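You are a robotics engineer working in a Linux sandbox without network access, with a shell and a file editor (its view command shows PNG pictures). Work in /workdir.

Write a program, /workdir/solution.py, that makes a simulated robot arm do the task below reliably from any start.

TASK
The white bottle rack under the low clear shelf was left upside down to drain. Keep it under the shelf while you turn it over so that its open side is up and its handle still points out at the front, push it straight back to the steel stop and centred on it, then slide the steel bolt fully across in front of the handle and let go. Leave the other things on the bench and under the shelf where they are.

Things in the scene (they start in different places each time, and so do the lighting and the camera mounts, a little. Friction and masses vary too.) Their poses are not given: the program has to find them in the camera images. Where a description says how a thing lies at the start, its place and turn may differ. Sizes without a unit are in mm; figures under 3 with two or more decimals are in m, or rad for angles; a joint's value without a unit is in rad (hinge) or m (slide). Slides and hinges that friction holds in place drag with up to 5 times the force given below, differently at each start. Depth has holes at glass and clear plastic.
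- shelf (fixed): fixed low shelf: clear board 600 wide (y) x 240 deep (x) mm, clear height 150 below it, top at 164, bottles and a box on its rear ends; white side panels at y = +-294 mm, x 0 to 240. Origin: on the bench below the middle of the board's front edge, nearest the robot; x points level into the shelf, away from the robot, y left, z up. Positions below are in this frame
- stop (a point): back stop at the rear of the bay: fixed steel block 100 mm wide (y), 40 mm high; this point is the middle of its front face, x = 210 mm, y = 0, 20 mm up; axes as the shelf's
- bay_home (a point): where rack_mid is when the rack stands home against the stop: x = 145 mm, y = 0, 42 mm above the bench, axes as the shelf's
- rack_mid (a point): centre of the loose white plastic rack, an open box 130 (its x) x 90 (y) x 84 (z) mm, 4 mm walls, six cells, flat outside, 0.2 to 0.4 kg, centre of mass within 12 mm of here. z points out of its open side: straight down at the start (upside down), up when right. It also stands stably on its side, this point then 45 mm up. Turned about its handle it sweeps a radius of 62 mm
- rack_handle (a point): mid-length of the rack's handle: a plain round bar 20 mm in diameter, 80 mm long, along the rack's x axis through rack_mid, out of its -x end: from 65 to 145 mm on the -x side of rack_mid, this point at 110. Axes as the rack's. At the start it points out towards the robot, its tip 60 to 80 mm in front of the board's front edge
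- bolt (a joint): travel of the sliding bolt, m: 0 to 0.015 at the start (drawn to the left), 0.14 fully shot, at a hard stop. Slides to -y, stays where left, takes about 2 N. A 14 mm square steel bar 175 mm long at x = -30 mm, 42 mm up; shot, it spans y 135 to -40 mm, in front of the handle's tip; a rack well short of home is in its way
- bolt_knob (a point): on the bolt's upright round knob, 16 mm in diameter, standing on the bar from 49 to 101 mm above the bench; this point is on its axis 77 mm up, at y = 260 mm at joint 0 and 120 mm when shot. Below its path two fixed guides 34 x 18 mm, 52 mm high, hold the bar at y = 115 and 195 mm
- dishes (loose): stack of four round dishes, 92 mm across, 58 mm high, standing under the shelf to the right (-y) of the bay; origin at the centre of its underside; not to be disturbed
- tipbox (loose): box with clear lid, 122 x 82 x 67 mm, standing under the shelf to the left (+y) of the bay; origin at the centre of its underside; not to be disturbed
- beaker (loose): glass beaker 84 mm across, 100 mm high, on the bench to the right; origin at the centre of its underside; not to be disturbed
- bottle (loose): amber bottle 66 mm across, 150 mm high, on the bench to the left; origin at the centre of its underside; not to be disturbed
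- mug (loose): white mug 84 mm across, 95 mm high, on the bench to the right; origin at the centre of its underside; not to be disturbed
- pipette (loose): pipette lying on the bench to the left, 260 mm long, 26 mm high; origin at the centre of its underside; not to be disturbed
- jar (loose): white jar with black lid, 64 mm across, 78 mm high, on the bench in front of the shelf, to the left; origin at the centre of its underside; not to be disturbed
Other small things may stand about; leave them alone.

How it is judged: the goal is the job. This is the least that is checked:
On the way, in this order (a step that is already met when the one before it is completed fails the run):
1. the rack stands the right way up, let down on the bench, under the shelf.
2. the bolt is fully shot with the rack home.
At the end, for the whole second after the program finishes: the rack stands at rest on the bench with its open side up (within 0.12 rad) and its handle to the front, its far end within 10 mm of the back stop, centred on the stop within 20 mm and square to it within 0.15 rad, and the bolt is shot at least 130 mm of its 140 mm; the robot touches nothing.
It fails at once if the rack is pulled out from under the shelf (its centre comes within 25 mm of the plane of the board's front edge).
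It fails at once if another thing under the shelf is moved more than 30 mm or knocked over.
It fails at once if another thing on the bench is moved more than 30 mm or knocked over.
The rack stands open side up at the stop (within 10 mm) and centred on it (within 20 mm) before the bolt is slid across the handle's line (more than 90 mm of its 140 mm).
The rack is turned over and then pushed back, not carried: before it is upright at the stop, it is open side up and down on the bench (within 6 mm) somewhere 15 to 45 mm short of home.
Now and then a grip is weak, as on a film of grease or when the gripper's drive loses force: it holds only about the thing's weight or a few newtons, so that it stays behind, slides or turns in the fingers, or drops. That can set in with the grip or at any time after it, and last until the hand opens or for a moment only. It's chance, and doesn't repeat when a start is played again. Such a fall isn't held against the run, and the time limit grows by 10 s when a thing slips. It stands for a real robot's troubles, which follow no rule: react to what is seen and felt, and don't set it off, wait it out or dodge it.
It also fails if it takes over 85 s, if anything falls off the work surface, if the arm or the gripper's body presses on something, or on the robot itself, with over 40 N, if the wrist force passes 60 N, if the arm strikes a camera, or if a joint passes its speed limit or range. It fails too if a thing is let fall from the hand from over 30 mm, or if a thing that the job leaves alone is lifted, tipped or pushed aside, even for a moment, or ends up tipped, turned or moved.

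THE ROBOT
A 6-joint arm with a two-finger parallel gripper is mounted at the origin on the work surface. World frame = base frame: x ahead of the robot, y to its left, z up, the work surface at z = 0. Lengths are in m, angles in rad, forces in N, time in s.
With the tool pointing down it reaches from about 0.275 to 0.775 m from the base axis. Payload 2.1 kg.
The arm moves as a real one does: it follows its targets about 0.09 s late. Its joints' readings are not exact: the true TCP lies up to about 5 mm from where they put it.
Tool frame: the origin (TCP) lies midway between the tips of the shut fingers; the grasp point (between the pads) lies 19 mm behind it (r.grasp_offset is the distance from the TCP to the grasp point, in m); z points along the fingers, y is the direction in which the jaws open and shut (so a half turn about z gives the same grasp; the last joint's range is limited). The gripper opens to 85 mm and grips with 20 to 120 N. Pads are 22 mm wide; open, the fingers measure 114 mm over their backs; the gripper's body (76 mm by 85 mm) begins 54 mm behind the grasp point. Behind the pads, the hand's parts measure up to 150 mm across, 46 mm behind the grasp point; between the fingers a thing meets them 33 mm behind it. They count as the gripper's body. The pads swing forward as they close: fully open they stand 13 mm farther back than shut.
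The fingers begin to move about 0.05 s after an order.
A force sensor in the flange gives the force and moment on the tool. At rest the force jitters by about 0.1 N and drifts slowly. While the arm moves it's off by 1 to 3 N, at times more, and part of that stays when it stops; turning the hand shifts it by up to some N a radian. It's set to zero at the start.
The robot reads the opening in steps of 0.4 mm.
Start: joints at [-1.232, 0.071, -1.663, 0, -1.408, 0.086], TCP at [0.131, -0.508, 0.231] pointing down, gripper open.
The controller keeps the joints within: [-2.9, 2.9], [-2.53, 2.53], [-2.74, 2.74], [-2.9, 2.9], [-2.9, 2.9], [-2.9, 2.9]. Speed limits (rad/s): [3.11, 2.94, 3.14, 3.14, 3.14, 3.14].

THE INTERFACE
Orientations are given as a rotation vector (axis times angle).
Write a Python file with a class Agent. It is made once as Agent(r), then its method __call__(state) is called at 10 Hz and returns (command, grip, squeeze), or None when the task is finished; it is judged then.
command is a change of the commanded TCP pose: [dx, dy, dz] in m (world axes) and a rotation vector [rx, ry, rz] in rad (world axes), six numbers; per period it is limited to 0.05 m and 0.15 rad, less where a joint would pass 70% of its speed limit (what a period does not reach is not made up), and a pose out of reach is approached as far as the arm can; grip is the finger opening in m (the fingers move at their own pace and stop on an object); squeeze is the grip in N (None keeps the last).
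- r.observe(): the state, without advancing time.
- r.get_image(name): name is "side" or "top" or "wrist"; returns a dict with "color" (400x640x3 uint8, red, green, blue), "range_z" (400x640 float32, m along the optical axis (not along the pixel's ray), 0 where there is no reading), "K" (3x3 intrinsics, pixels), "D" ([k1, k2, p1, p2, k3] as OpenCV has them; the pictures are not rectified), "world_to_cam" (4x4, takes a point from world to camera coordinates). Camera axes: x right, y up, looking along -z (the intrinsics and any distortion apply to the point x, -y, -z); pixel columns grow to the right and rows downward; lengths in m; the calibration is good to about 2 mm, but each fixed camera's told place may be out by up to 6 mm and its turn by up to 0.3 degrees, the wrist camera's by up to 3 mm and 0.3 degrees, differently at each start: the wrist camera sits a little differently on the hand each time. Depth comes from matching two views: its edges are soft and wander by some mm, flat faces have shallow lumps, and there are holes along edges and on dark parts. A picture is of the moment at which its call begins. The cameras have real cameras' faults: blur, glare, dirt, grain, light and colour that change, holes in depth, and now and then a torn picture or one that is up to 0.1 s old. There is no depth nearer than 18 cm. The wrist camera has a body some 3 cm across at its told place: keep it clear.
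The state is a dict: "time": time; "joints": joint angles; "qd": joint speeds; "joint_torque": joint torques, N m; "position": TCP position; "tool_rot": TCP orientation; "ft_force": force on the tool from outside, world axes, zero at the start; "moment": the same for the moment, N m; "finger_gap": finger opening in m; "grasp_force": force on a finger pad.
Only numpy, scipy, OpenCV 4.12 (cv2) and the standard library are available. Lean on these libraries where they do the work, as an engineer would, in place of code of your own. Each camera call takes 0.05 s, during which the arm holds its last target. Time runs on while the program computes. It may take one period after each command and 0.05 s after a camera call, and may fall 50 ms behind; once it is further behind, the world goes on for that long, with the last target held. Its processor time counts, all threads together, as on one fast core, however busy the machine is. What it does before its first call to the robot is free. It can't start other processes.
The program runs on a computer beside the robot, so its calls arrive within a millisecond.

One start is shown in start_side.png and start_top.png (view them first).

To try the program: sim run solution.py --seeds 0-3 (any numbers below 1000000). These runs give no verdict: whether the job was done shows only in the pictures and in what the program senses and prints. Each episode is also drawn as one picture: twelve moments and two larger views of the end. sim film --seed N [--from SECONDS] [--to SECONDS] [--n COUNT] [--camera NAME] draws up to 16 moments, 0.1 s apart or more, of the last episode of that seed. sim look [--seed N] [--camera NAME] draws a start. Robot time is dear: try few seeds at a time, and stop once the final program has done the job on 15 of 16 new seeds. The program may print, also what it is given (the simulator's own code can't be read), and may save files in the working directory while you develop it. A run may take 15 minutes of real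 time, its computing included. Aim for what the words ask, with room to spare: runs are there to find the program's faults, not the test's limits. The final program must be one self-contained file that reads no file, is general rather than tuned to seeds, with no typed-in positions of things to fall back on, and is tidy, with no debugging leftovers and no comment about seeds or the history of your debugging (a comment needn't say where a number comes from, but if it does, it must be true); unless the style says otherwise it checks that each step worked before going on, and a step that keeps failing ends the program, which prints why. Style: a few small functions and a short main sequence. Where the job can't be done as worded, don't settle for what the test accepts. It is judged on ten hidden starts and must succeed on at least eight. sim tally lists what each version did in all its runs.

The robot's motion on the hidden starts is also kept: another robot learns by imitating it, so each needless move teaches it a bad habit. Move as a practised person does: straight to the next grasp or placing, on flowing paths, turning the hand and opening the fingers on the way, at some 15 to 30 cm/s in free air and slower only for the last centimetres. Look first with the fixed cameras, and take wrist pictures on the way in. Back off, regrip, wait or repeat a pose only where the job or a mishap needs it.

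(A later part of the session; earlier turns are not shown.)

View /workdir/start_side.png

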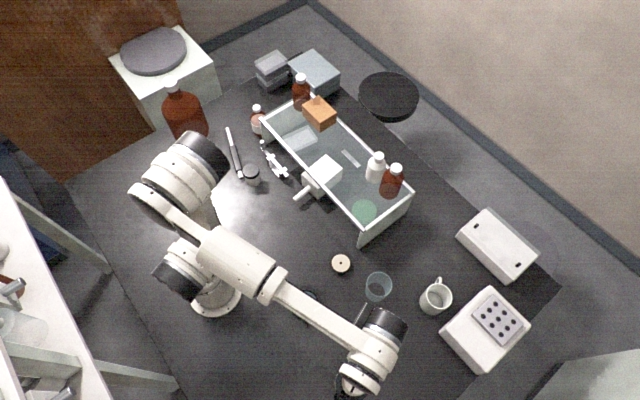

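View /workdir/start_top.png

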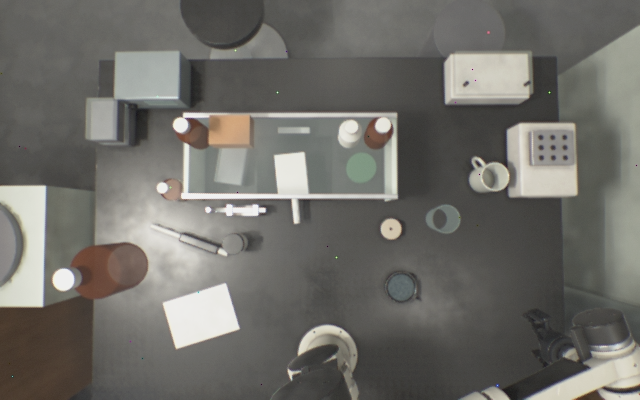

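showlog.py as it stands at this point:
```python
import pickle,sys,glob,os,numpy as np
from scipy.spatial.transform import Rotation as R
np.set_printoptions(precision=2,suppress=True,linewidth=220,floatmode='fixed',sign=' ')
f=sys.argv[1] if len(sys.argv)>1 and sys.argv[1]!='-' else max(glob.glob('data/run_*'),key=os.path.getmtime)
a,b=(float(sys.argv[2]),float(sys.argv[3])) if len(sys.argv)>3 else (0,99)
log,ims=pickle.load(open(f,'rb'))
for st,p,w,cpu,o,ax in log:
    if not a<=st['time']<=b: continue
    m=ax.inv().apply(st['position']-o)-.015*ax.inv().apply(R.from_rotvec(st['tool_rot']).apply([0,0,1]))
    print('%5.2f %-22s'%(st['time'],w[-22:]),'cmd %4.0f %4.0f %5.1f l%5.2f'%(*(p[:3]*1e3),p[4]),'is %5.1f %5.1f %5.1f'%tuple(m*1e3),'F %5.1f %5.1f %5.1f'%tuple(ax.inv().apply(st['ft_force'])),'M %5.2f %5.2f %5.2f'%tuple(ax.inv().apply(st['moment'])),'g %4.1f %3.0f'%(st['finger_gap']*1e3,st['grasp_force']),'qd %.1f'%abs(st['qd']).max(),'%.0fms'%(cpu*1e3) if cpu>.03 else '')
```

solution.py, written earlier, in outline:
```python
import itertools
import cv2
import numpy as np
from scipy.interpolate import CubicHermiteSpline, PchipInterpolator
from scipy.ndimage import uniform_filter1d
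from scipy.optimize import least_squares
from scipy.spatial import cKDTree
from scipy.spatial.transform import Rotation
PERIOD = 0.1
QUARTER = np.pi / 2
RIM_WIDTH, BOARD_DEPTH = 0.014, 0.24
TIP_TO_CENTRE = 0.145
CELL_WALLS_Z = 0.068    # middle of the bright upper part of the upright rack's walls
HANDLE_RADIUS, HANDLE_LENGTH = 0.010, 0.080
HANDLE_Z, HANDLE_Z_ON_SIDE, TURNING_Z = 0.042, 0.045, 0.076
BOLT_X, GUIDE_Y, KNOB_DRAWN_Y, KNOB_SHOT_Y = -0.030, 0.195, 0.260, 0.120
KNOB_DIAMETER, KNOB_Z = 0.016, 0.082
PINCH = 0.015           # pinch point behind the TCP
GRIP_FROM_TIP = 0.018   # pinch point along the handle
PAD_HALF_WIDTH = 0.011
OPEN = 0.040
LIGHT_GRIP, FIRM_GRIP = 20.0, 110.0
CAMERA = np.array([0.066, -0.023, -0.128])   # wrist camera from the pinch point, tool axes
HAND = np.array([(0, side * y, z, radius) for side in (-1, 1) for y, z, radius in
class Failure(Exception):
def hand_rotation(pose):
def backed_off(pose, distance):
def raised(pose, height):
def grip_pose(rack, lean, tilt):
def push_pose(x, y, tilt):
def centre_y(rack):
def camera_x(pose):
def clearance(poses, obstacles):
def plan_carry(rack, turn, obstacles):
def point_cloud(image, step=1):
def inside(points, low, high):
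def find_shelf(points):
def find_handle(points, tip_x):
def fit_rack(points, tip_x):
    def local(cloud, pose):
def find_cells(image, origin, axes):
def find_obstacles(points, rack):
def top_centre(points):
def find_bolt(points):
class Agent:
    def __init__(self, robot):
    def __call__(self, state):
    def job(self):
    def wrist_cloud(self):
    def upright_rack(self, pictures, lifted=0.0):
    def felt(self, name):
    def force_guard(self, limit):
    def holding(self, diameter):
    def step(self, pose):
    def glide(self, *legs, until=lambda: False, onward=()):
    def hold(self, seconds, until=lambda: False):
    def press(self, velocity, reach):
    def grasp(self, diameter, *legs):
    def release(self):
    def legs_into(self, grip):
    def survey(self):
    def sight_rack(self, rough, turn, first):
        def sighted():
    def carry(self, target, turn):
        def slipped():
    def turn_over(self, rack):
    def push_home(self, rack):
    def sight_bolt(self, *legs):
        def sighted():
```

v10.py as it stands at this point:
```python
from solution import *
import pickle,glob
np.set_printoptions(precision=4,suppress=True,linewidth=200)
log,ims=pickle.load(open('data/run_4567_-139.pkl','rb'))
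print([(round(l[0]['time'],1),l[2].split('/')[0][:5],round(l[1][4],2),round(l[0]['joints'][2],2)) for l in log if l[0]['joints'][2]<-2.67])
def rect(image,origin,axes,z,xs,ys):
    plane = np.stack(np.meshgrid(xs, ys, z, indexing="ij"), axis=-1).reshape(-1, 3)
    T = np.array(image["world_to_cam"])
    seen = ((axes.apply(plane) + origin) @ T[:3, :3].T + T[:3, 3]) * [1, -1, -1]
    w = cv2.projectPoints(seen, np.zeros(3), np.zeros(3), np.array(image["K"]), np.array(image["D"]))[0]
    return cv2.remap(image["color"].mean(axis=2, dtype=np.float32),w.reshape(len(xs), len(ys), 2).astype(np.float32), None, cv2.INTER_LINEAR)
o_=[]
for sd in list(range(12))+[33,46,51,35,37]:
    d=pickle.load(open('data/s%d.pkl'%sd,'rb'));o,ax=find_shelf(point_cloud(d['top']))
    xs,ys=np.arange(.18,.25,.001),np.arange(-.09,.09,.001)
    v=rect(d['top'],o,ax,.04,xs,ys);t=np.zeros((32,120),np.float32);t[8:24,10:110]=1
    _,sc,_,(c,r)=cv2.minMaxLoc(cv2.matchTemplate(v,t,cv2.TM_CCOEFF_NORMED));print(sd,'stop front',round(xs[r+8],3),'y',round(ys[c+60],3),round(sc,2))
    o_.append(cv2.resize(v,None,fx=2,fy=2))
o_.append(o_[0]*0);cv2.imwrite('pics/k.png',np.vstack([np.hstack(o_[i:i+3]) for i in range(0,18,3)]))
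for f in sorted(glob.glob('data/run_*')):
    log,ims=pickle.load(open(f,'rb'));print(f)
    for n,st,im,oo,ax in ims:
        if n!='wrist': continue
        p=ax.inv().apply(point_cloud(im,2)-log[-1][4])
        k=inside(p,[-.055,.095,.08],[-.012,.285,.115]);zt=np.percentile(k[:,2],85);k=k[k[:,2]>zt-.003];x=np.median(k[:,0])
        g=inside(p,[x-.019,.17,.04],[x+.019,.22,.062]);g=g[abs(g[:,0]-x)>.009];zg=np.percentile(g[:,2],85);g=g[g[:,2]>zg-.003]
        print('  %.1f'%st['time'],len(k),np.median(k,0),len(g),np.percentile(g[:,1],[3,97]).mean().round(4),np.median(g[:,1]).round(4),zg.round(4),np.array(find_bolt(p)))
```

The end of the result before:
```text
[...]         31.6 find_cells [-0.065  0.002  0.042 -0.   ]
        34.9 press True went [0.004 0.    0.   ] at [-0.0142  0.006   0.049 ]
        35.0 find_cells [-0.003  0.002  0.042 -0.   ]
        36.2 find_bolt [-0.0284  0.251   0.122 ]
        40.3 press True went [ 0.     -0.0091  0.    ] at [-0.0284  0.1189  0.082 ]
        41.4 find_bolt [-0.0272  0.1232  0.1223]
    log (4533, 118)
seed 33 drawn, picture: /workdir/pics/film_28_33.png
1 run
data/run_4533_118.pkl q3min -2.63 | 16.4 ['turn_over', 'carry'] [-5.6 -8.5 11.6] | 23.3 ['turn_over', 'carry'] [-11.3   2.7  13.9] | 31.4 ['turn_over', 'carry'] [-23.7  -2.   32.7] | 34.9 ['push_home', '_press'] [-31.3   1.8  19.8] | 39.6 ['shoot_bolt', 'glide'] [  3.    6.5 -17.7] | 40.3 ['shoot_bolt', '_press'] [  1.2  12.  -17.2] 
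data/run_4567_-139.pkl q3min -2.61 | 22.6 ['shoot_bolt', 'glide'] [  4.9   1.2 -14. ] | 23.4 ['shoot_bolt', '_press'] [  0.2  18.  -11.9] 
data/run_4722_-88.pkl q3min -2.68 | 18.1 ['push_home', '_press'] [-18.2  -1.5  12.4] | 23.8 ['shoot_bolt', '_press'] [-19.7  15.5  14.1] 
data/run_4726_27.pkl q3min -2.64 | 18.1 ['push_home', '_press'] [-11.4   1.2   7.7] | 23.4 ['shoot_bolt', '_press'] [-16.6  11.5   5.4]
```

```bash
cd /workdir; python3 showlog.py data/run_4533_118.pkl 15.6 17.4;echo; python3 showlog.py data/run_4533_118.pkl 21 23.6; echo; python3 showlog.py data/run_4533_118.pkl 27.3 31.6;echo; python3 showlog.py data/run_4533_118.pkl 34 35.2; echo;  python3 showlog.py data/run_4722_-88.pkl 13.6 15
```

View /workdir/pics/film_28_33.png

```text
15.60 turn_over/grasp/glide  cmd  -50  -54  41.9 l 0.25 is -50.5 -53.7  41.8 F  -0.3  -0.5  -0.7 M  0.28  0.25 -0.01 g 40.0   0 qd 0.9 
15.70 turn_over/grasp/glide  cmd  -50  -54  42.0 l 0.16 is -50.5 -53.7  42.2 F  -1.1  -0.5  -1.2 M  0.21  0.26 -0.00 g 40.0   0 qd 0.8 
15.80 turn_over/grasp/glide  cmd  -50  -54  42.0 l 0.08 is -50.4 -53.8  42.6 F  -1.0  -0.7  -0.6 M  0.14  0.25 -0.01 g 40.0   0 qd 0.9 
15.90 turn_over/grasp/glide  cmd  -50  -54  42.0 l 0.03 is -50.2 -54.0  43.1 F  -1.1  -1.2  -0.5 M  0.08  0.25 -0.01 g 40.0   0 qd 1.0 
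16.00 turn_over/grasp/glide  cmd  -50  -54  42.0 l-0.00 is -49.8 -54.4  43.5 F  -1.3  -0.7  -0.5 M  0.03  0.24 -0.02 g 40.0   0 qd 0.9 
16.10 _over/grasp/hold/glide cmd  -50  -54  42.0 l-0.00 is -49.3 -54.9  43.8 F  -1.6  -1.4  -0.4 M -0.01  0.24 -0.02 g 40.0   0 qd 0.6 
16.20 _over/grasp/hold/glide cmd  -50  -54  42.0 l-0.00 is -49.1 -55.3  43.9 F  -1.0  -1.4  -0.4 M -0.02  0.24 -0.02 g 34.0   0 qd 0.2 
16.30 _over/carry/hold/glide cmd  -50  -54  42.0 l-0.00 is -49.5 -54.7  43.4 F  -4.5  -0.4   6.7 M  0.00  0.40 -0.11 g 19.5  15 qd 0.0 
16.40 turn_over/carry/glide  cmd  -50  -54  43.5 l-0.00 is -49.9 -54.5  42.9 F  -6.7  -9.3  10.7 M -1.38  0.13 -0.88 g 16.6 107 qd 0.0 
16.50 turn_over/carry/glide  cmd  -50  -53  47.3 l-0.00 is -50.0 -54.4  42.8 F   0.2  -4.9   1.0 M -0.57 -0.07 -0.46 g 16.6 107 qd 0.0 
16.60 turn_over/carry/glide  cmd  -50  -52  52.8 l-0.00 is -50.9 -54.2  43.5 F  -0.4  -1.0  -2.6 M -0.03  0.25 -0.08 g 19.1  19 qd 0.1 
16.70 turn_over/carry/glide  cmd  -50  -51  59.0 l-0.00 is -51.5 -53.7  47.1 F  -1.1  -1.9  -1.9 M -0.13  0.32 -0.15 g 19.5  12 qd 0.2 
16.80 turn_over/carry/glide  cmd  -50  -50  65.2 l-0.00 is -50.8 -52.5  53.4 F  -1.2  -2.4  -1.5 M -0.18  0.29 -0.16 g 19.5  10 qd 0.2 
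16.90 turn_over/carry/glide  cmd  -50  -48  70.7 l-0.00 is -50.2 -50.9  60.4 F  -2.4  -2.9   2.0 M -0.28  0.09 -0.13 g 18.1   6 qd 0.2 
17.00 ver/release/hold/glide cmd  -50  -48  70.7 l-0.00 is -49.7 -49.1  67.0 F  -1.6  -2.2   2.4 M -0.08  0.07 -0.03 g  3.5   1 qd 0.2 
17.10 ver/release/hold/glide cmd  -50  -48  70.7 l-0.00 is -49.8 -47.4  71.2 F  -1.2  -0.5  -0.1 M  0.01  0.25 -0.01 g  6.0   0 qd 0.0 
17.20 ver/release/hold/glide cmd  -50  -48  70.7 l-0.00 is -50.1 -47.4  71.5 F  -1.0  -1.3  -1.2 M -0.00  0.27 -0.01 g 20.9   0 qd 0.0 
17.30 turn_over/glide        cmd  -51  -48  73.2 l-0.00 is -50.3 -47.5  71.2 F  -1.5  -1.3  -0.9 M  0.00  0.26 -0.02 g 35.8   0 qd 0.0 
17.40 turn_over/glide        cmd  -54  -48  79.9 l-0.00 is -50.9 -47.9  71.2 F  -1.2  -1.1  -1.0 M -0.01  0.26 -0.02 g 40.0   0 qd 0.1 

21.00 turn_over/grasp/glide  cmd  -63  -49  69.8 l-0.00 is -69.9 -49.0  84.9 F  -1.3  -1.3  -0.5 M  0.01  0.26 -0.00 g 40.0   0 qd 0.4 
21.10 turn_over/grasp/glide  cmd  -60  -49  61.4 l-0.00 is -66.7 -48.9  76.4 F  -1.0  -0.8  -0.1 M  0.01  0.24  0.00 g 40.0   0 qd 0.3 
21.20 turn_over/grasp/glide  cmd  -57  -49  53.7 l-0.00 is -63.7 -49.2  67.8 F  -1.3  -0.9  -1.0 M  0.01  0.25 -0.02 g 40.0   0 qd 0.4 
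21.30 turn_over/grasp/glide  cmd  -54  -49  47.4 l-0.00 is -60.4 -49.4  59.6 F  -0.9  -0.9  -0.8 M  0.00  0.24 -0.01 g 40.0   0 qd 0.4 
21.40 turn_over/grasp/glide  cmd  -52  -49  43.2 l-0.00 is -57.5 -49.7  51.9 F  -0.9  -1.2  -0.2 M  0.01  0.25 -0.01 g 40.0   0 qd 0.3 
21.50 turn_over/grasp/glide  cmd  -52  -49  41.9 l-0.00 is -55.2 -49.9  45.8 F  -1.0  -1.5  -0.6 M -0.00  0.26 -0.01 g 40.0   0 qd 0.2 
21.60 _over/grasp/hold/glide cmd  -52  -49  41.9 l-0.00 is -53.4 -49.9  42.4 F  -0.6  -1.5  -0.3 M  0.01  0.25 -0.02 g 40.0   0 qd 0.1 
21.70 _over/grasp/hold/glide cmd  -52  -49  41.9 l-0.00 is -52.5 -49.6  41.7 F  -1.2  -0.9  -0.6 M  0.01  0.25 -0.02 g 34.0   0 qd 0.0 
21.80 _over/carry/hold/glide cmd  -52  -49  41.9 l-0.00 is -52.1 -49.4  42.0 F  -5.4   0.4   5.5 M  0.18  0.62  0.01 g 19.5  15 qd 0.0 
21.90 turn_over/carry/glide  cmd  -52  -49  43.4 l-0.00 is -51.9 -49.4  42.3 F  -6.9  -3.8   6.0 M -0.50  0.77 -0.30 g 17.0 107 qd 0.0 
22.00 turn_over/carry/glide  cmd  -52  -48  47.3 l-0.00 is -51.8 -49.4  42.5 F  -1.3  -1.4  -1.6 M -0.05  0.42 -0.11 g 16.6 107 qd 0.0 
22.10 turn_over/carry/glide  cmd  -52  -48  52.7 l-0.00 is -51.9 -49.5  44.2 F   0.2  -1.4  -3.0 M -0.02  0.19 -0.05 g 18.8  31 qd 0.1 
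22.20 turn_over/carry/glide  cmd  -52  -47  59.0 l-0.00 is -51.9 -49.0  48.2 F  -0.5  -1.6  -3.4 M -0.10  0.22 -0.12 g 19.1  26 qd 0.2 
22.30 turn_over/carry/glide  cmd  -52  -45  65.2 l-0.00 is -51.7 -47.9  54.1 F  -0.3  -2.0  -2.6 M -0.16  0.23 -0.22 g 19.1  25 qd 0.2 
22.40 turn_over/carry/glide  cmd  -52  -43  70.7 l-0.00 is -51.5 -46.5  60.5 F   0.1  -2.3  -2.6 M -0.20  0.26 -0.29 g 19.1  24 qd 0.2 
22.50 turn_over/carry/glide  cmd  -52  -43  71.8 l-0.00 is -51.4 -44.9  66.7 F  -0.4  -2.4  -2.7 M -0.22  0.27 -0.30 g 19.1  23 qd 0.2 
22.60 turn_over/carry/glide  cmd  -52  -43  70.4 l-0.00 is -51.3 -43.3  71.3 F  -0.8  -1.8  -2.5 M -0.08  0.53 -0.17 g 19.1  23 qd 0.1 
22.70 turn_over/carry/glide  cmd  -52  -44  66.9 l-0.00 is -51.4 -42.8  72.2 F  -1.0  -1.4  -3.5 M -0.05  0.53 -0.15 g 19.1  22 qd 0.0 
22.80 turn_over/carry/glide  cmd  -52  -45  62.1 l-0.00 is -51.3 -42.6  70.9 F  -2.1  -1.9  -1.4 M -0.06  0.65 -0.13 g 19.1  22 qd 0.1 
22.90 turn_over/carry/glide  cmd  -52  -46  56.6 l-0.00 is -51.4 -43.3  67.0 F  -2.9  -0.6  -0.8 M  0.08  0.56  0.05 g 19.1  22 qd 0.1 
23.00 turn_over/carry/glide  cmd  -52  -47  51.2 l-0.00 is -51.6 -44.6  61.7 F  -3.9  -0.7  -0.2 M  0.10  0.44  0.08 g 19.1  22 qd 0.2 
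23.10 turn_over/carry/glide  cmd  -52  -48  46.5 l-0.00 is -51.8 -46.0  56.1 F  -4.2  -0.1  -0.8 M  0.15  0.46  0.15 g 19.1  22 qd 0.2 
23.20 turn_over/carry/glide  cmd  -52  -49  43.2 l-0.00 is -51.9 -47.4  50.6 F  -3.7  -0.6  -0.1 M  0.21  0.43  0.25 g 19.1  23 qd 0.2 
23.30 ver/release/hold/glide cmd  -52  -49  43.2 l-0.00 is -51.6 -48.1  46.6 F -12.3   1.5  13.0 M  0.52  1.00  0.35 g 19.1  24 qd 0.1 
23.40 ver/release/hold/glide cmd  -52  -49  43.2 l-0.00 is -51.7 -48.8  43.9 F  -1.4  -1.1  -0.6 M  0.00  0.26 -0.01 g 24.8   0 qd 0.0 
23.50 turn_over/glide        cmd  -53  -49  45.8 l-0.00 is -52.1 -49.3  42.9 F  -1.2  -1.3  -0.4 M  0.01  0.26 -0.01 g 39.3   0 qd 0.0 
23.60 turn_over/glide        cmd  -56  -49  52.4 l-0.00 is -52.1 -49.4  43.5 F  -0.8  -1.1  -0.8 M  0.01  0.24 -0.00 g 40.0   0 qd 0.1 

27.30 turn_over/grasp/glide  cmd  -56  -47  61.3 l-0.00 is -63.6 -47.8  75.6 F  -0.8  -1.0  -0.5 M  0.00  0.29 -0.02 g 40.0   0 qd 0.4 
27.40 turn_over/grasp/glide  cmd  -52  -47  53.7 l-0.00 is -59.9 -47.9  67.5 F  -1.6  -1.0  -0.8 M  0.01  0.27 -0.01 g 40.0   0 qd 0.4 
27.50 turn_over/grasp/glide  cmd  -49  -47  47.4 l-0.00 is -56.3 -48.0  59.4 F  -1.4  -1.2  -0.5 M  0.01  0.27 -0.02 g 40.0   0 qd 0.4 
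27.60 turn_over/grasp/glide  cmd  -48  -48  43.3 l-0.00 is -53.1 -48.3  51.8 F  -1.3  -1.0  -0.1 M -0.00  0.28 -0.01 g 40.0   0 qd 0.3 
27.70 turn_over/grasp/glide  cmd  -47  -48  41.9 l-0.00 is -50.6 -48.5  45.7 F  -1.7  -1.1  -0.3 M  0.01  0.28 -0.01 g 40.0   0 qd 0.2 
27.80 _over/grasp/hold/glide cmd  -47  -48  41.9 l-0.00 is -48.7 -48.4  42.2 F  -1.5  -1.3  -0.5 M -0.00  0.28 -0.01 g 40.0   0 qd 0.1 
27.90 _over/grasp/hold/glide cmd  -47  -48  41.9 l-0.00 is -47.6 -48.1  41.6 F  -1.5  -1.1  -0.9 M  0.00  0.27 -0.01 g 34.0   0 qd 0.0 
28.00 _over/carry/hold/glide cmd  -47  -48  41.9 l-0.00 is -47.2 -47.9  42.0 F  -5.8   0.5   4.7 M  0.14  0.63 -0.03 g 19.5  15 qd 0.0 
28.10 turn_over/carry/glide  cmd  -47  -47  43.4 l-0.00 is -47.0 -47.8  42.3 F  -6.3  -3.8   4.3 M -0.49  0.68 -0.35 g 17.0 107 qd 0.0 
28.20 turn_over/carry/glide  cmd  -47  -47  47.3 l-0.00 is -46.9 -47.8  42.5 F  -1.4  -1.4  -2.3 M -0.09  0.39 -0.18 g 17.0 107 qd 0.0 
28.30 turn_over/carry/glide  cmd  -47  -46  52.7 l-0.00 is -47.1 -47.9  44.0 F  -0.8  -1.4  -3.1 M  0.06  0.54 -0.01 g 17.0 108 qd 0.1 
28.40 turn_over/carry/glide  cmd  -47  -45  59.0 l-0.00 is -47.4 -47.6  47.8 F  -1.6  -1.6  -5.1 M  0.02  1.04 -0.02 g 17.0 108 qd 0.2 
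28.50 turn_over/carry/glide  cmd  -47  -44  65.2 l-0.00 is -47.1 -46.4  53.7 F  -1.5  -0.6  -4.5 M  0.02  0.96 -0.02 g 17.0 108 qd 0.2 
28.60 turn_over/carry/glide  cmd  -47  -42  70.7 l-0.00 is -46.7 -45.0  60.4 F  -1.2  -1.1  -3.6 M  0.02  0.95 -0.01 g 17.0 108 qd 0.2 
28.70 turn_over/carry/glide  cmd  -47  -40  74.5 l-0.00 is -46.5 -43.4  66.6 F  -1.2  -0.9  -4.5 M  0.01  0.94 -0.01 g 17.0 108 qd 0.2 
28.80 turn_over/carry/glide  cmd  -47  -38  76.0 l-0.00 is -46.4 -41.7  71.8 F  -1.5  -0.8  -4.9 M  0.02  0.93 -0.01 g 17.0 108 qd 0.1 
28.90 turn_over/carry/glide  cmd  -46  -33  76.0 l-0.00 is -46.2 -39.7  75.2 F  -1.1  -1.0  -4.1 M  0.03  0.92  0.00 g 17.0 108 qd 0.1 
29.00 turn_over/carry/glide  cmd  -46  -24  76.0 l-0.00 is -46.3 -36.9  76.5 F  -1.5  -1.9  -4.1 M -0.01  0.98 -0.04 g 17.0 108 qd 0.1 
29.10 turn_over/carry/glide  cmd  -45  -15  76.0 l-0.00 is -45.9 -31.4  76.8 F  -1.2  -2.0  -4.0 M -0.04  0.94 -0.05 g 17.0 108 qd 0.2 
29.20 turn_over/carry/glide  cmd  -45  -10  76.0 l-0.00 is -45.8 -22.9  76.3 F  -1.8  -1.6  -4.4 M  0.00  0.95 -0.01 g 17.0 108 qd 0.3 
29.30 turn_over/carry/glide  cmd  -45   -7  75.3 l-0.00 is -45.8 -14.5  75.7 F  -1.1  -1.1  -4.5 M  0.06  0.96  0.03 g 17.0 108 qd 0.2 
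29.40 turn_over/carry/glide  cmd  -45   -5  73.4 l-0.00 is -45.6  -9.1  75.5 F  -0.9  -0.7  -4.5 M  0.04  0.95  0.03 g 17.0 108 qd 0.1 
29.50 turn_over/carry/glide  cmd  -45   -3  70.6 l-0.00 is -45.1  -6.6  75.0 F  -1.4  -1.2  -3.9 M  0.00  0.94 -0.01 g 17.0 108 qd 0.1 
29.60 turn_over/carry/glide  cmd  -45   -1  67.2 l-0.00 is -44.7  -4.6  73.3 F  -1.2  -1.2  -3.6 M -0.00  0.94 -0.01 g 17.0 108 qd 0.1 
29.70 turn_over/carry/glide  cmd  -45   -0  63.6 l-0.00 is -44.6  -2.9  70.4 F  -1.1  -1.7  -4.1 M -0.00  0.95 -0.01 g 17.0 108 qd 0.1 
29.80 turn_over/carry/glide  cmd  -45   -0  59.9 l-0.00 is -44.4  -1.3  67.1 F  -1.1  -1.7  -4.0 M  0.00  0.96 -0.01 g 17.0 108 qd 0.1 
29.90 turn_over/carry/glide  cmd  -45    1  56.5 l-0.00 is -44.0  -0.2  63.8 F  -1.0  -1.6  -4.1 M  0.01  0.93  0.00 g 17.0 108 qd 0.1 
30.05 turn_over/carry/glide  cmd  -45    2  53.4 l-0.00 is -44.5  -0.1  59.4 F  -0.8  -1.1  -3.9 M -0.02  0.97 -0.02 g 17.0 108 qd 0.1 
30.15 turn_over/carry/glide  cmd  -45    4  50.7 l-0.00 is -44.1   1.1  56.8 F  -1.2  -1.3  -4.3 M -0.01  0.93 -0.02 g 17.0 108 qd 0.1 
30.25 turn_over/carry/glide  cmd  -45    5  48.5 l-0.00 is -44.4   2.4  53.4 F  -1.5  -1.7  -3.9 M -0.01  0.95 -0.01 g 17.0 108 qd 0.1 
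30.35 turn_over/carry/glide  cmd  -45    6  46.9 l-0.00 is -44.9   3.9  50.3 F  -1.1  -1.7  -3.9 M -0.00  0.96 -0.00 g 17.0 108 qd 0.1 
30.45 ver/carry/_press/press cmd  -45    6  45.6 l-0.00 is -45.1   5.0  47.9 F  -1.4  -1.0  -4.0 M  0.01  0.97 -0.01 g 17.0 108 qd 0.1 
30.55 ver/carry/_press/press cmd  -45    6  44.3 l-0.00 is -45.0   5.6  46.5 F  -1.3  -0.9  -3.6 M -0.02  0.88 -0.04 g 17.0 108 qd 0.0 
30.65 ver/carry/_press/press cmd  -45    6  43.0 l-0.00 is -44.6   6.0  45.7 F  -1.7  -1.4  -3.3 M -0.06  0.83 -0.09 g 17.0 108 qd 0.0 
30.75 ver/carry/_press/press cmd  -45    6  41.7 l-0.00 is -44.3   6.3  44.9 F  -1.8  -1.9  -2.8 M -0.11  0.77 -0.12 g 17.0 107 qd 0.0 
30.85 ver/carry/_press/press cmd  -45    6  40.4 l-0.00 is -44.2   6.5  43.7 F  -2.3  -1.5  -2.5 M -0.08  0.69 -0.08 g 17.0 107 qd 0.0 
30.95 ver/carry/_press/press cmd  -45    6  39.1 l-0.00 is -44.3   6.4  42.3 F -10.9  -1.3   9.9 M  0.01  0.97  0.00 g 17.0 109 qd 0.0 
31.05 ver/carry/_press/press cmd  -45    6  37.8 l-0.00 is -44.0   6.5  41.5 F -14.2  -2.2  15.2 M -0.24  0.94 -0.16 g 17.0 109 qd 0.0 
31.15 ver/carry/_press/press cmd  -45    6  36.5 l-0.00 is -43.7   6.7  40.6 F -18.2  -2.9  21.3 M -0.32  0.91 -0.22 g 17.0 110 qd 0.0 
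31.25 ver/carry/_press/press cmd  -45    6  35.2 l-0.00 is -43.5   6.8  39.6 F -21.5  -2.8  27.0 M -0.41  0.87 -0.28 g 17.0 111 qd 0.0 
31.35 ver/release/hold/glide cmd  -45    6  35.2 l-0.00 is -43.3   7.0  38.7 F -24.9  -3.3  31.7 M -0.49  0.80 -0.33 g 17.0 111 qd 0.0 
31.45 ver/release/hold/glide cmd  -45    6  35.2 l-0.00 is -43.2   7.2  37.4 F  -0.7  -0.7  -0.3 M  0.00  0.26 -0.01 g 22.7   0 qd 0.0 
31.55 push_home/glide        cmd  -47    6  36.1 l-0.00 is -44.2   6.4  35.9 F  -1.5  -1.4  -0.8 M -0.00  0.30 -0.01 g 37.5   0 qd 0.0 

34.00 push_home/glide        cmd  -32    6  50.5 l 0.00 is -43.6   5.3  52.0 F  -3.3  -2.0  -1.6 M -0.01  0.62 -0.02 g  0.0   1 qd 0.7 
34.10 push_home/glide        cmd  -27    6  49.9 l 0.00 is -37.2   5.3  51.3 F  -2.9  -1.0  -1.1 M  0.00  0.64 -0.02 g  0.0   1 qd 0.8 
34.20 push_home/glide        cmd  -23    6  49.4 l 0.00 is -31.4   5.3  50.7 F  -3.2  -1.3  -1.4 M  0.00  0.67 -0.02 g  0.0   1 qd 0.8 
34.30 push_home/glide        cmd  -20    6  49.1 l 0.00 is -26.4   5.4  50.1 F  -3.8  -1.4  -1.1 M -0.01  0.71 -0.02 g  0.0   1 qd 0.8 
34.40 push_home/glide        cmd  -18    6  49.0 l 0.00 is -22.3   5.8  49.9 F  -3.7  -1.2  -1.7 M -0.01  0.72 -0.02 g  0.0   1 qd 0.6 
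34.50 push_home/_press/press cmd  -17    6  49.0 l 0.00 is -19.8   6.1  49.5 F  -3.6  -1.3  -2.3 M -0.00  0.74 -0.02 g  0.0   1 qd 0.3 
34.60 push_home/_press/press cmd  -16    6  49.0 l 0.00 is -18.3   6.1  49.3 F  -3.3  -0.9  -1.2 M  0.00  0.70 -0.01 g  0.0   1 qd 0.1 
34.70 push_home/_press/press cmd  -15    6  49.0 l 0.00 is -17.4   5.9  49.1 F  -6.6  -1.6   2.6 M -0.01  0.71 -0.02 g  0.0   2 qd 0.0 
34.80 push_home/_press/press cmd  -14    6  49.0 l 0.00 is -16.2   5.8  49.2 F  -6.2  -1.1   1.0 M -0.01  0.93 -0.02 g  0.0   2 qd 0.0 
34.90 push_home              cmd  -18    6  49.0 l 0.00 is -15.6   5.6  48.8 F -32.5   0.5  19.2 M  0.28  3.05  0.18 g -0.0  15 qd 0.0 
35.00 shoot_bolt/glide       cmd  -22    6  49.1 l 0.00 is -15.7   5.7  48.9 F -24.9  -2.0  16.3 M -0.11  2.14 -0.08 g -0.0  12 qd 0.0 
35.15 shoot_bolt/glide       cmd  -25    5  51.0 l 0.00 is -18.2   5.9  49.5 F  -1.4  -1.2  -0.7 M  0.01  0.34 -0.02 g  0.0   0 qd 0.1 

13.65 turn_over/carry/glide  cmd  -36    0  65.3 l 0.76 is -36.5   0.2  72.1 F  -0.2  -1.3  -2.6 M  0.62  0.84 -0.02 g 16.6 108 qd 0.8 
13.75 turn_over/carry/glide  cmd  -36    0  61.6 l 0.78 is -36.5   0.5  68.4 F  -0.2  -1.2  -2.1 M  0.67  0.82 -0.01 g 16.6 108 qd 0.7 
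13.85 turn_over/carry/glide  cmd  -36    0  60.0 l 0.79 is -36.6   0.7  64.3 F   0.3  -1.4  -2.5 M  0.72  0.83 -0.01 g 16.6 108 qd 0.4 
13.95 turn_over/carry/glide  cmd  -36    1  57.8 l 0.79 is -36.9   0.7  60.5 F   0.2  -1.1  -2.4 M  0.76  0.86 -0.01 g 16.6 108 qd 0.2 
14.10 turn_over/carry/glide  cmd  -36    3  54.9 l 0.79 is -36.1   0.3  60.0 F  -0.2  -1.9  -1.5 M  0.70  0.78 -0.01 g 16.6 108 qd 0.1 
14.20 turn_over/carry/glide  cmd  -36    5  51.7 l 0.79 is -35.3   1.0  59.1 F   0.4  -2.1  -1.7 M  0.68  0.79 -0.02 g 16.6 108 qd 0.1 
14.30 turn_over/carry/glide  cmd  -36    7  48.9 l 0.79 is -35.6   2.9  55.5 F   0.4  -2.2  -1.9 M  0.72  0.81 -0.01 g 16.6 108 qd 0.2 
14.40 turn_over/carry/glide  cmd  -36    8  47.0 l 0.79 is -35.9   5.2  51.7 F   0.5  -1.9  -2.3 M  0.73  0.83 -0.02 g 16.6 108 qd 0.1 
14.50 ver/carry/_press/press cmd  -36    8  45.7 l 0.79 is -36.0   6.9  49.0 F  -0.3  -2.3  -0.5 M  0.45  0.39 -0.27 g 16.6 108 qd 0.1 
14.60 ver/carry/_press/press cmd  -36    8  44.4 l 0.79 is -36.0   7.5  47.4 F  -1.3  -3.5   1.3 M  0.17  0.12 -0.47 g 16.6 108 qd 0.1 
14.70 ver/release/hold/glide cmd  -36    8  44.4 l 0.79 is -35.9   7.6  46.3 F  -1.4  -2.6   2.0 M  0.03  0.00 -0.55 g 16.6 108 qd 0.1 
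14.80 ver/release/hold/glide cmd  -36    8  44.4 l 0.79 is -35.7   8.0  45.1 F   0.4  -1.3  -0.2 M  0.51  0.34  0.01 g 22.3   0 qd 0.0 
14.90 push_home/glide        cmd  -38    8  44.8 l 0.77 is -35.8   8.1  44.7 F   0.1  -1.5   0.8 M  0.43  0.30 -0.01 g 37.2   0 qd 0.0
```

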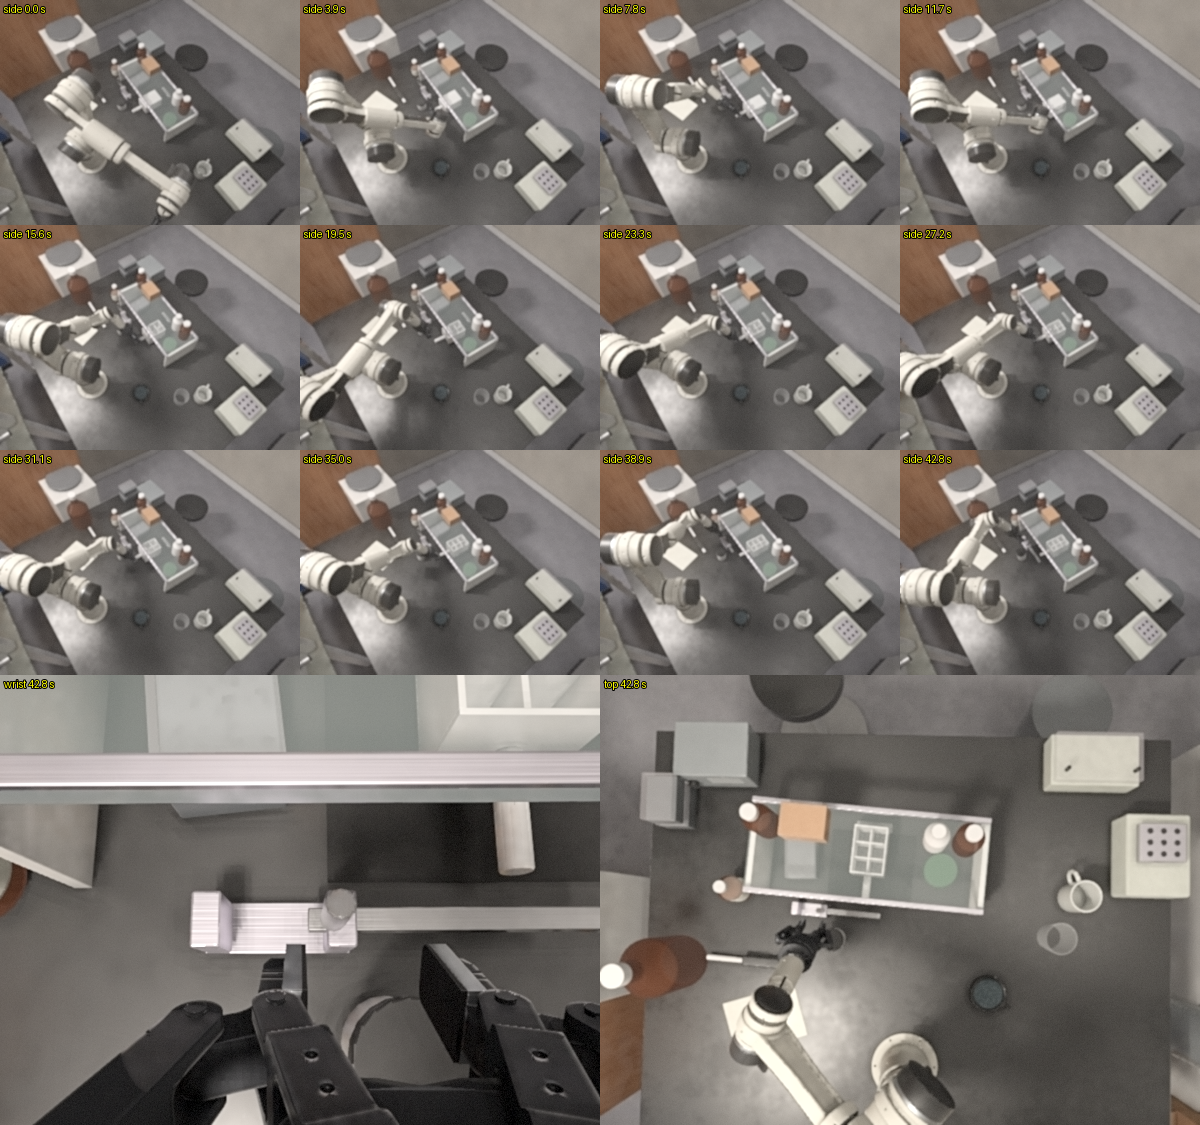

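```bash
cd /workdir; cat > v11.py <<'E'
exec(open('v10.py').read().split('o_=[]')[0].replace("log,ims=","#").replace("print([(","#").replace('image["color"].mean(axis=2, dtype=np.float32)','image["color"].astype(np.float32)'))
for sd in list(range(12))+[33,46,51,35,37]:
    d=pickle.load(open('data/s%d.pkl'%sd,'rb'));o,ax=find_shelf(point_cloud(d['top']))
    xs,ys=np.arange(.02,.22,.002),np.arange(-.28,-.07,.002)
    v=rect(d['top'],o,ax,.058,xs,ys);g=v[...,1]-(v[...,0]+v[...,2])/2
    t=cv2.circle(np.zeros((53,53),np.float32),(26,26),23,1,-1)
    _,sc,_,(c,r)=cv2.minMaxLoc(cv2.matchTemplate(g,t,cv2.TM_CCOEFF_NORMED));print(sd,'dish',round(xs[r+26],3),round(ys[c+26],3),round(sc,2))
E
python3 v11.py
```

```text
0 dish 0.126 -0.178 0.87
1 dish 0.128 -0.21 0.89
2 dish 0.116 -0.184 0.78
3 dish 0.136 -0.206 0.77
4 dish 0.14 -0.186 0.77
5 dish 0.1 -0.174 0.94
6 dish 0.13 -0.204 0.78
7 dish 0.14 -0.194 0.75
8 dish 0.102 -0.194 0.93
9 dish 0.1 -0.198 0.7
10 dish 0.12 -0.18 0.9
11 dish 0.14 -0.186 0.52
33 dish 0.11 -0.196 0.94
46 dish 0.124 -0.182 0.85
51 dish 0.12 -0.19 0.91
35 dish 0.138 -0.176 0.73
37 dish 0.108 -0.204 0.93
```

```bash
cd /workdir; cat > v12.py <<'E'
from solution import *
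import pickle
np.set_printoptions(precision=0,suppress=True,linewidth=200)
for sd in (33,46):
  d=pickle.load(open('data/s%d.pkl'%sd,'rb'))
  c=point_cloud(d['top']);o,ax=find_shelf(c);c=ax.inv().apply(c-o);r=find_handle(c,-.07);ob=find_obstacles(c,r)
  for tilt in (.35,.45,.55):
    x=-0.038-camera_x(grip_pose(np.zeros(4),0,tilt));print(sd,tilt,x,'rows y, cols end lean 1.0..0.5')
    for y in (0,-.02,-.03,-.04,-.05,-.06):
        print(y,np.array([1e3*clearance(np.array([grip_pose(np.array([x,y,.042,0]),l-k*QUARTER,tilt) for k in (0,.33,.67,1)]),ob).min() for l in (1,.9,.785,.685,.585,.5)]))
E
python3 v12.py
```

```text
33 0.35 -0.07410767969362925 rows y, cols end lean 1.0..0.5
0 [-38. -32. -25. -19. -11.  -8.]
-0.02 [-33. -25. -16.  -9.  -7.  -8.]
-0.03 [-25. -19. -10.  -7.  -8.  -7.]
-0.04 [-23. -13.  -5.  -5.  -3.  -1.]
-0.05 [-21. -10.   1.   3.   5.   9.]
-0.06 [-16.  -5.   8.  11.  12.  10.]
33 0.45 -0.05975392038903921 rows y, cols end lean 1.0..0.5
0 [-37. -33. -25. -19. -12.  -6.]
-0.02 [-29. -22. -14.  -8.  -9.  -7.]
-0.03 [-27. -17.  -7.  -7.  -5.  -2.]
-0.04 [-24. -14.  -3.   2.   3.   4.]
-0.05 [-20. -10.   2.   8.  10.   9.]
-0.06 [-14.  -4.   8.  13.  12.   9.]
33 0.55 -0.045362653152803 rows y, cols end lean 1.0..0.5
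0 [-35. -31. -24. -18. -11.  -5.]
-0.02 [-30. -22. -12.  -4.  -2.  -1.]
-0.03 [-29. -19.  -8.   1.   2.   3.]
-0.04 [-23. -14.  -4.   6.   9.   8.]
-0.05 [-18.  -9.   2.  12.  12.   8.]
-0.06 [-11.  -2.   9.  13.  12.   8.]
46 0.35 -0.07410767969362925 rows y, cols end lean 1.0..0.5
0 [12. 12.  7.  3. -2. -8.]
-0.02 [11.  9.  1. -6. -9. -9.]
-0.03 [ 5.  1. -0. -6. -8. -9.]
-0.04 [  1.  -4.  -9. -10.  -9. -11.]
-0.05 [  1.  -4.  -8.  -8.  -9. -11.]
-0.06 [  2.  -3.  -6.  -8.  -8. -10.]
46 0.45 -0.05975392038903921 rows y, cols end lean 1.0..0.5
0 [12. 13. 11.  2. -6. -8.]
-0.02 [12.  8.  0. -7. -9. -8.]
-0.03 [ 9.  7. -0. -6. -8. -9.]
-0.04 [  6.   3.   0.  -4.  -8. -10.]
-0.05 [  5.   1.  -2.  -6.  -9. -11.]
-0.06 [ 6.  1. -2. -4. -7. -9.]
46 0.55 -0.045362653152803 rows y, cols end lean 1.0..0.5
0 [11. 13.  9.  1. -6. -9.]
-0.02 [11.  9.  3.  1. -5. -9.]
-0.03 [11.  9.  2. -2. -6. -9.]
-0.04 [11. 11.  3. -3. -5. -9.]
-0.05 [11.  9.  3. -2. -6. -8.]
-0.06 [11.  9.  5. -0. -3. -5.]
```

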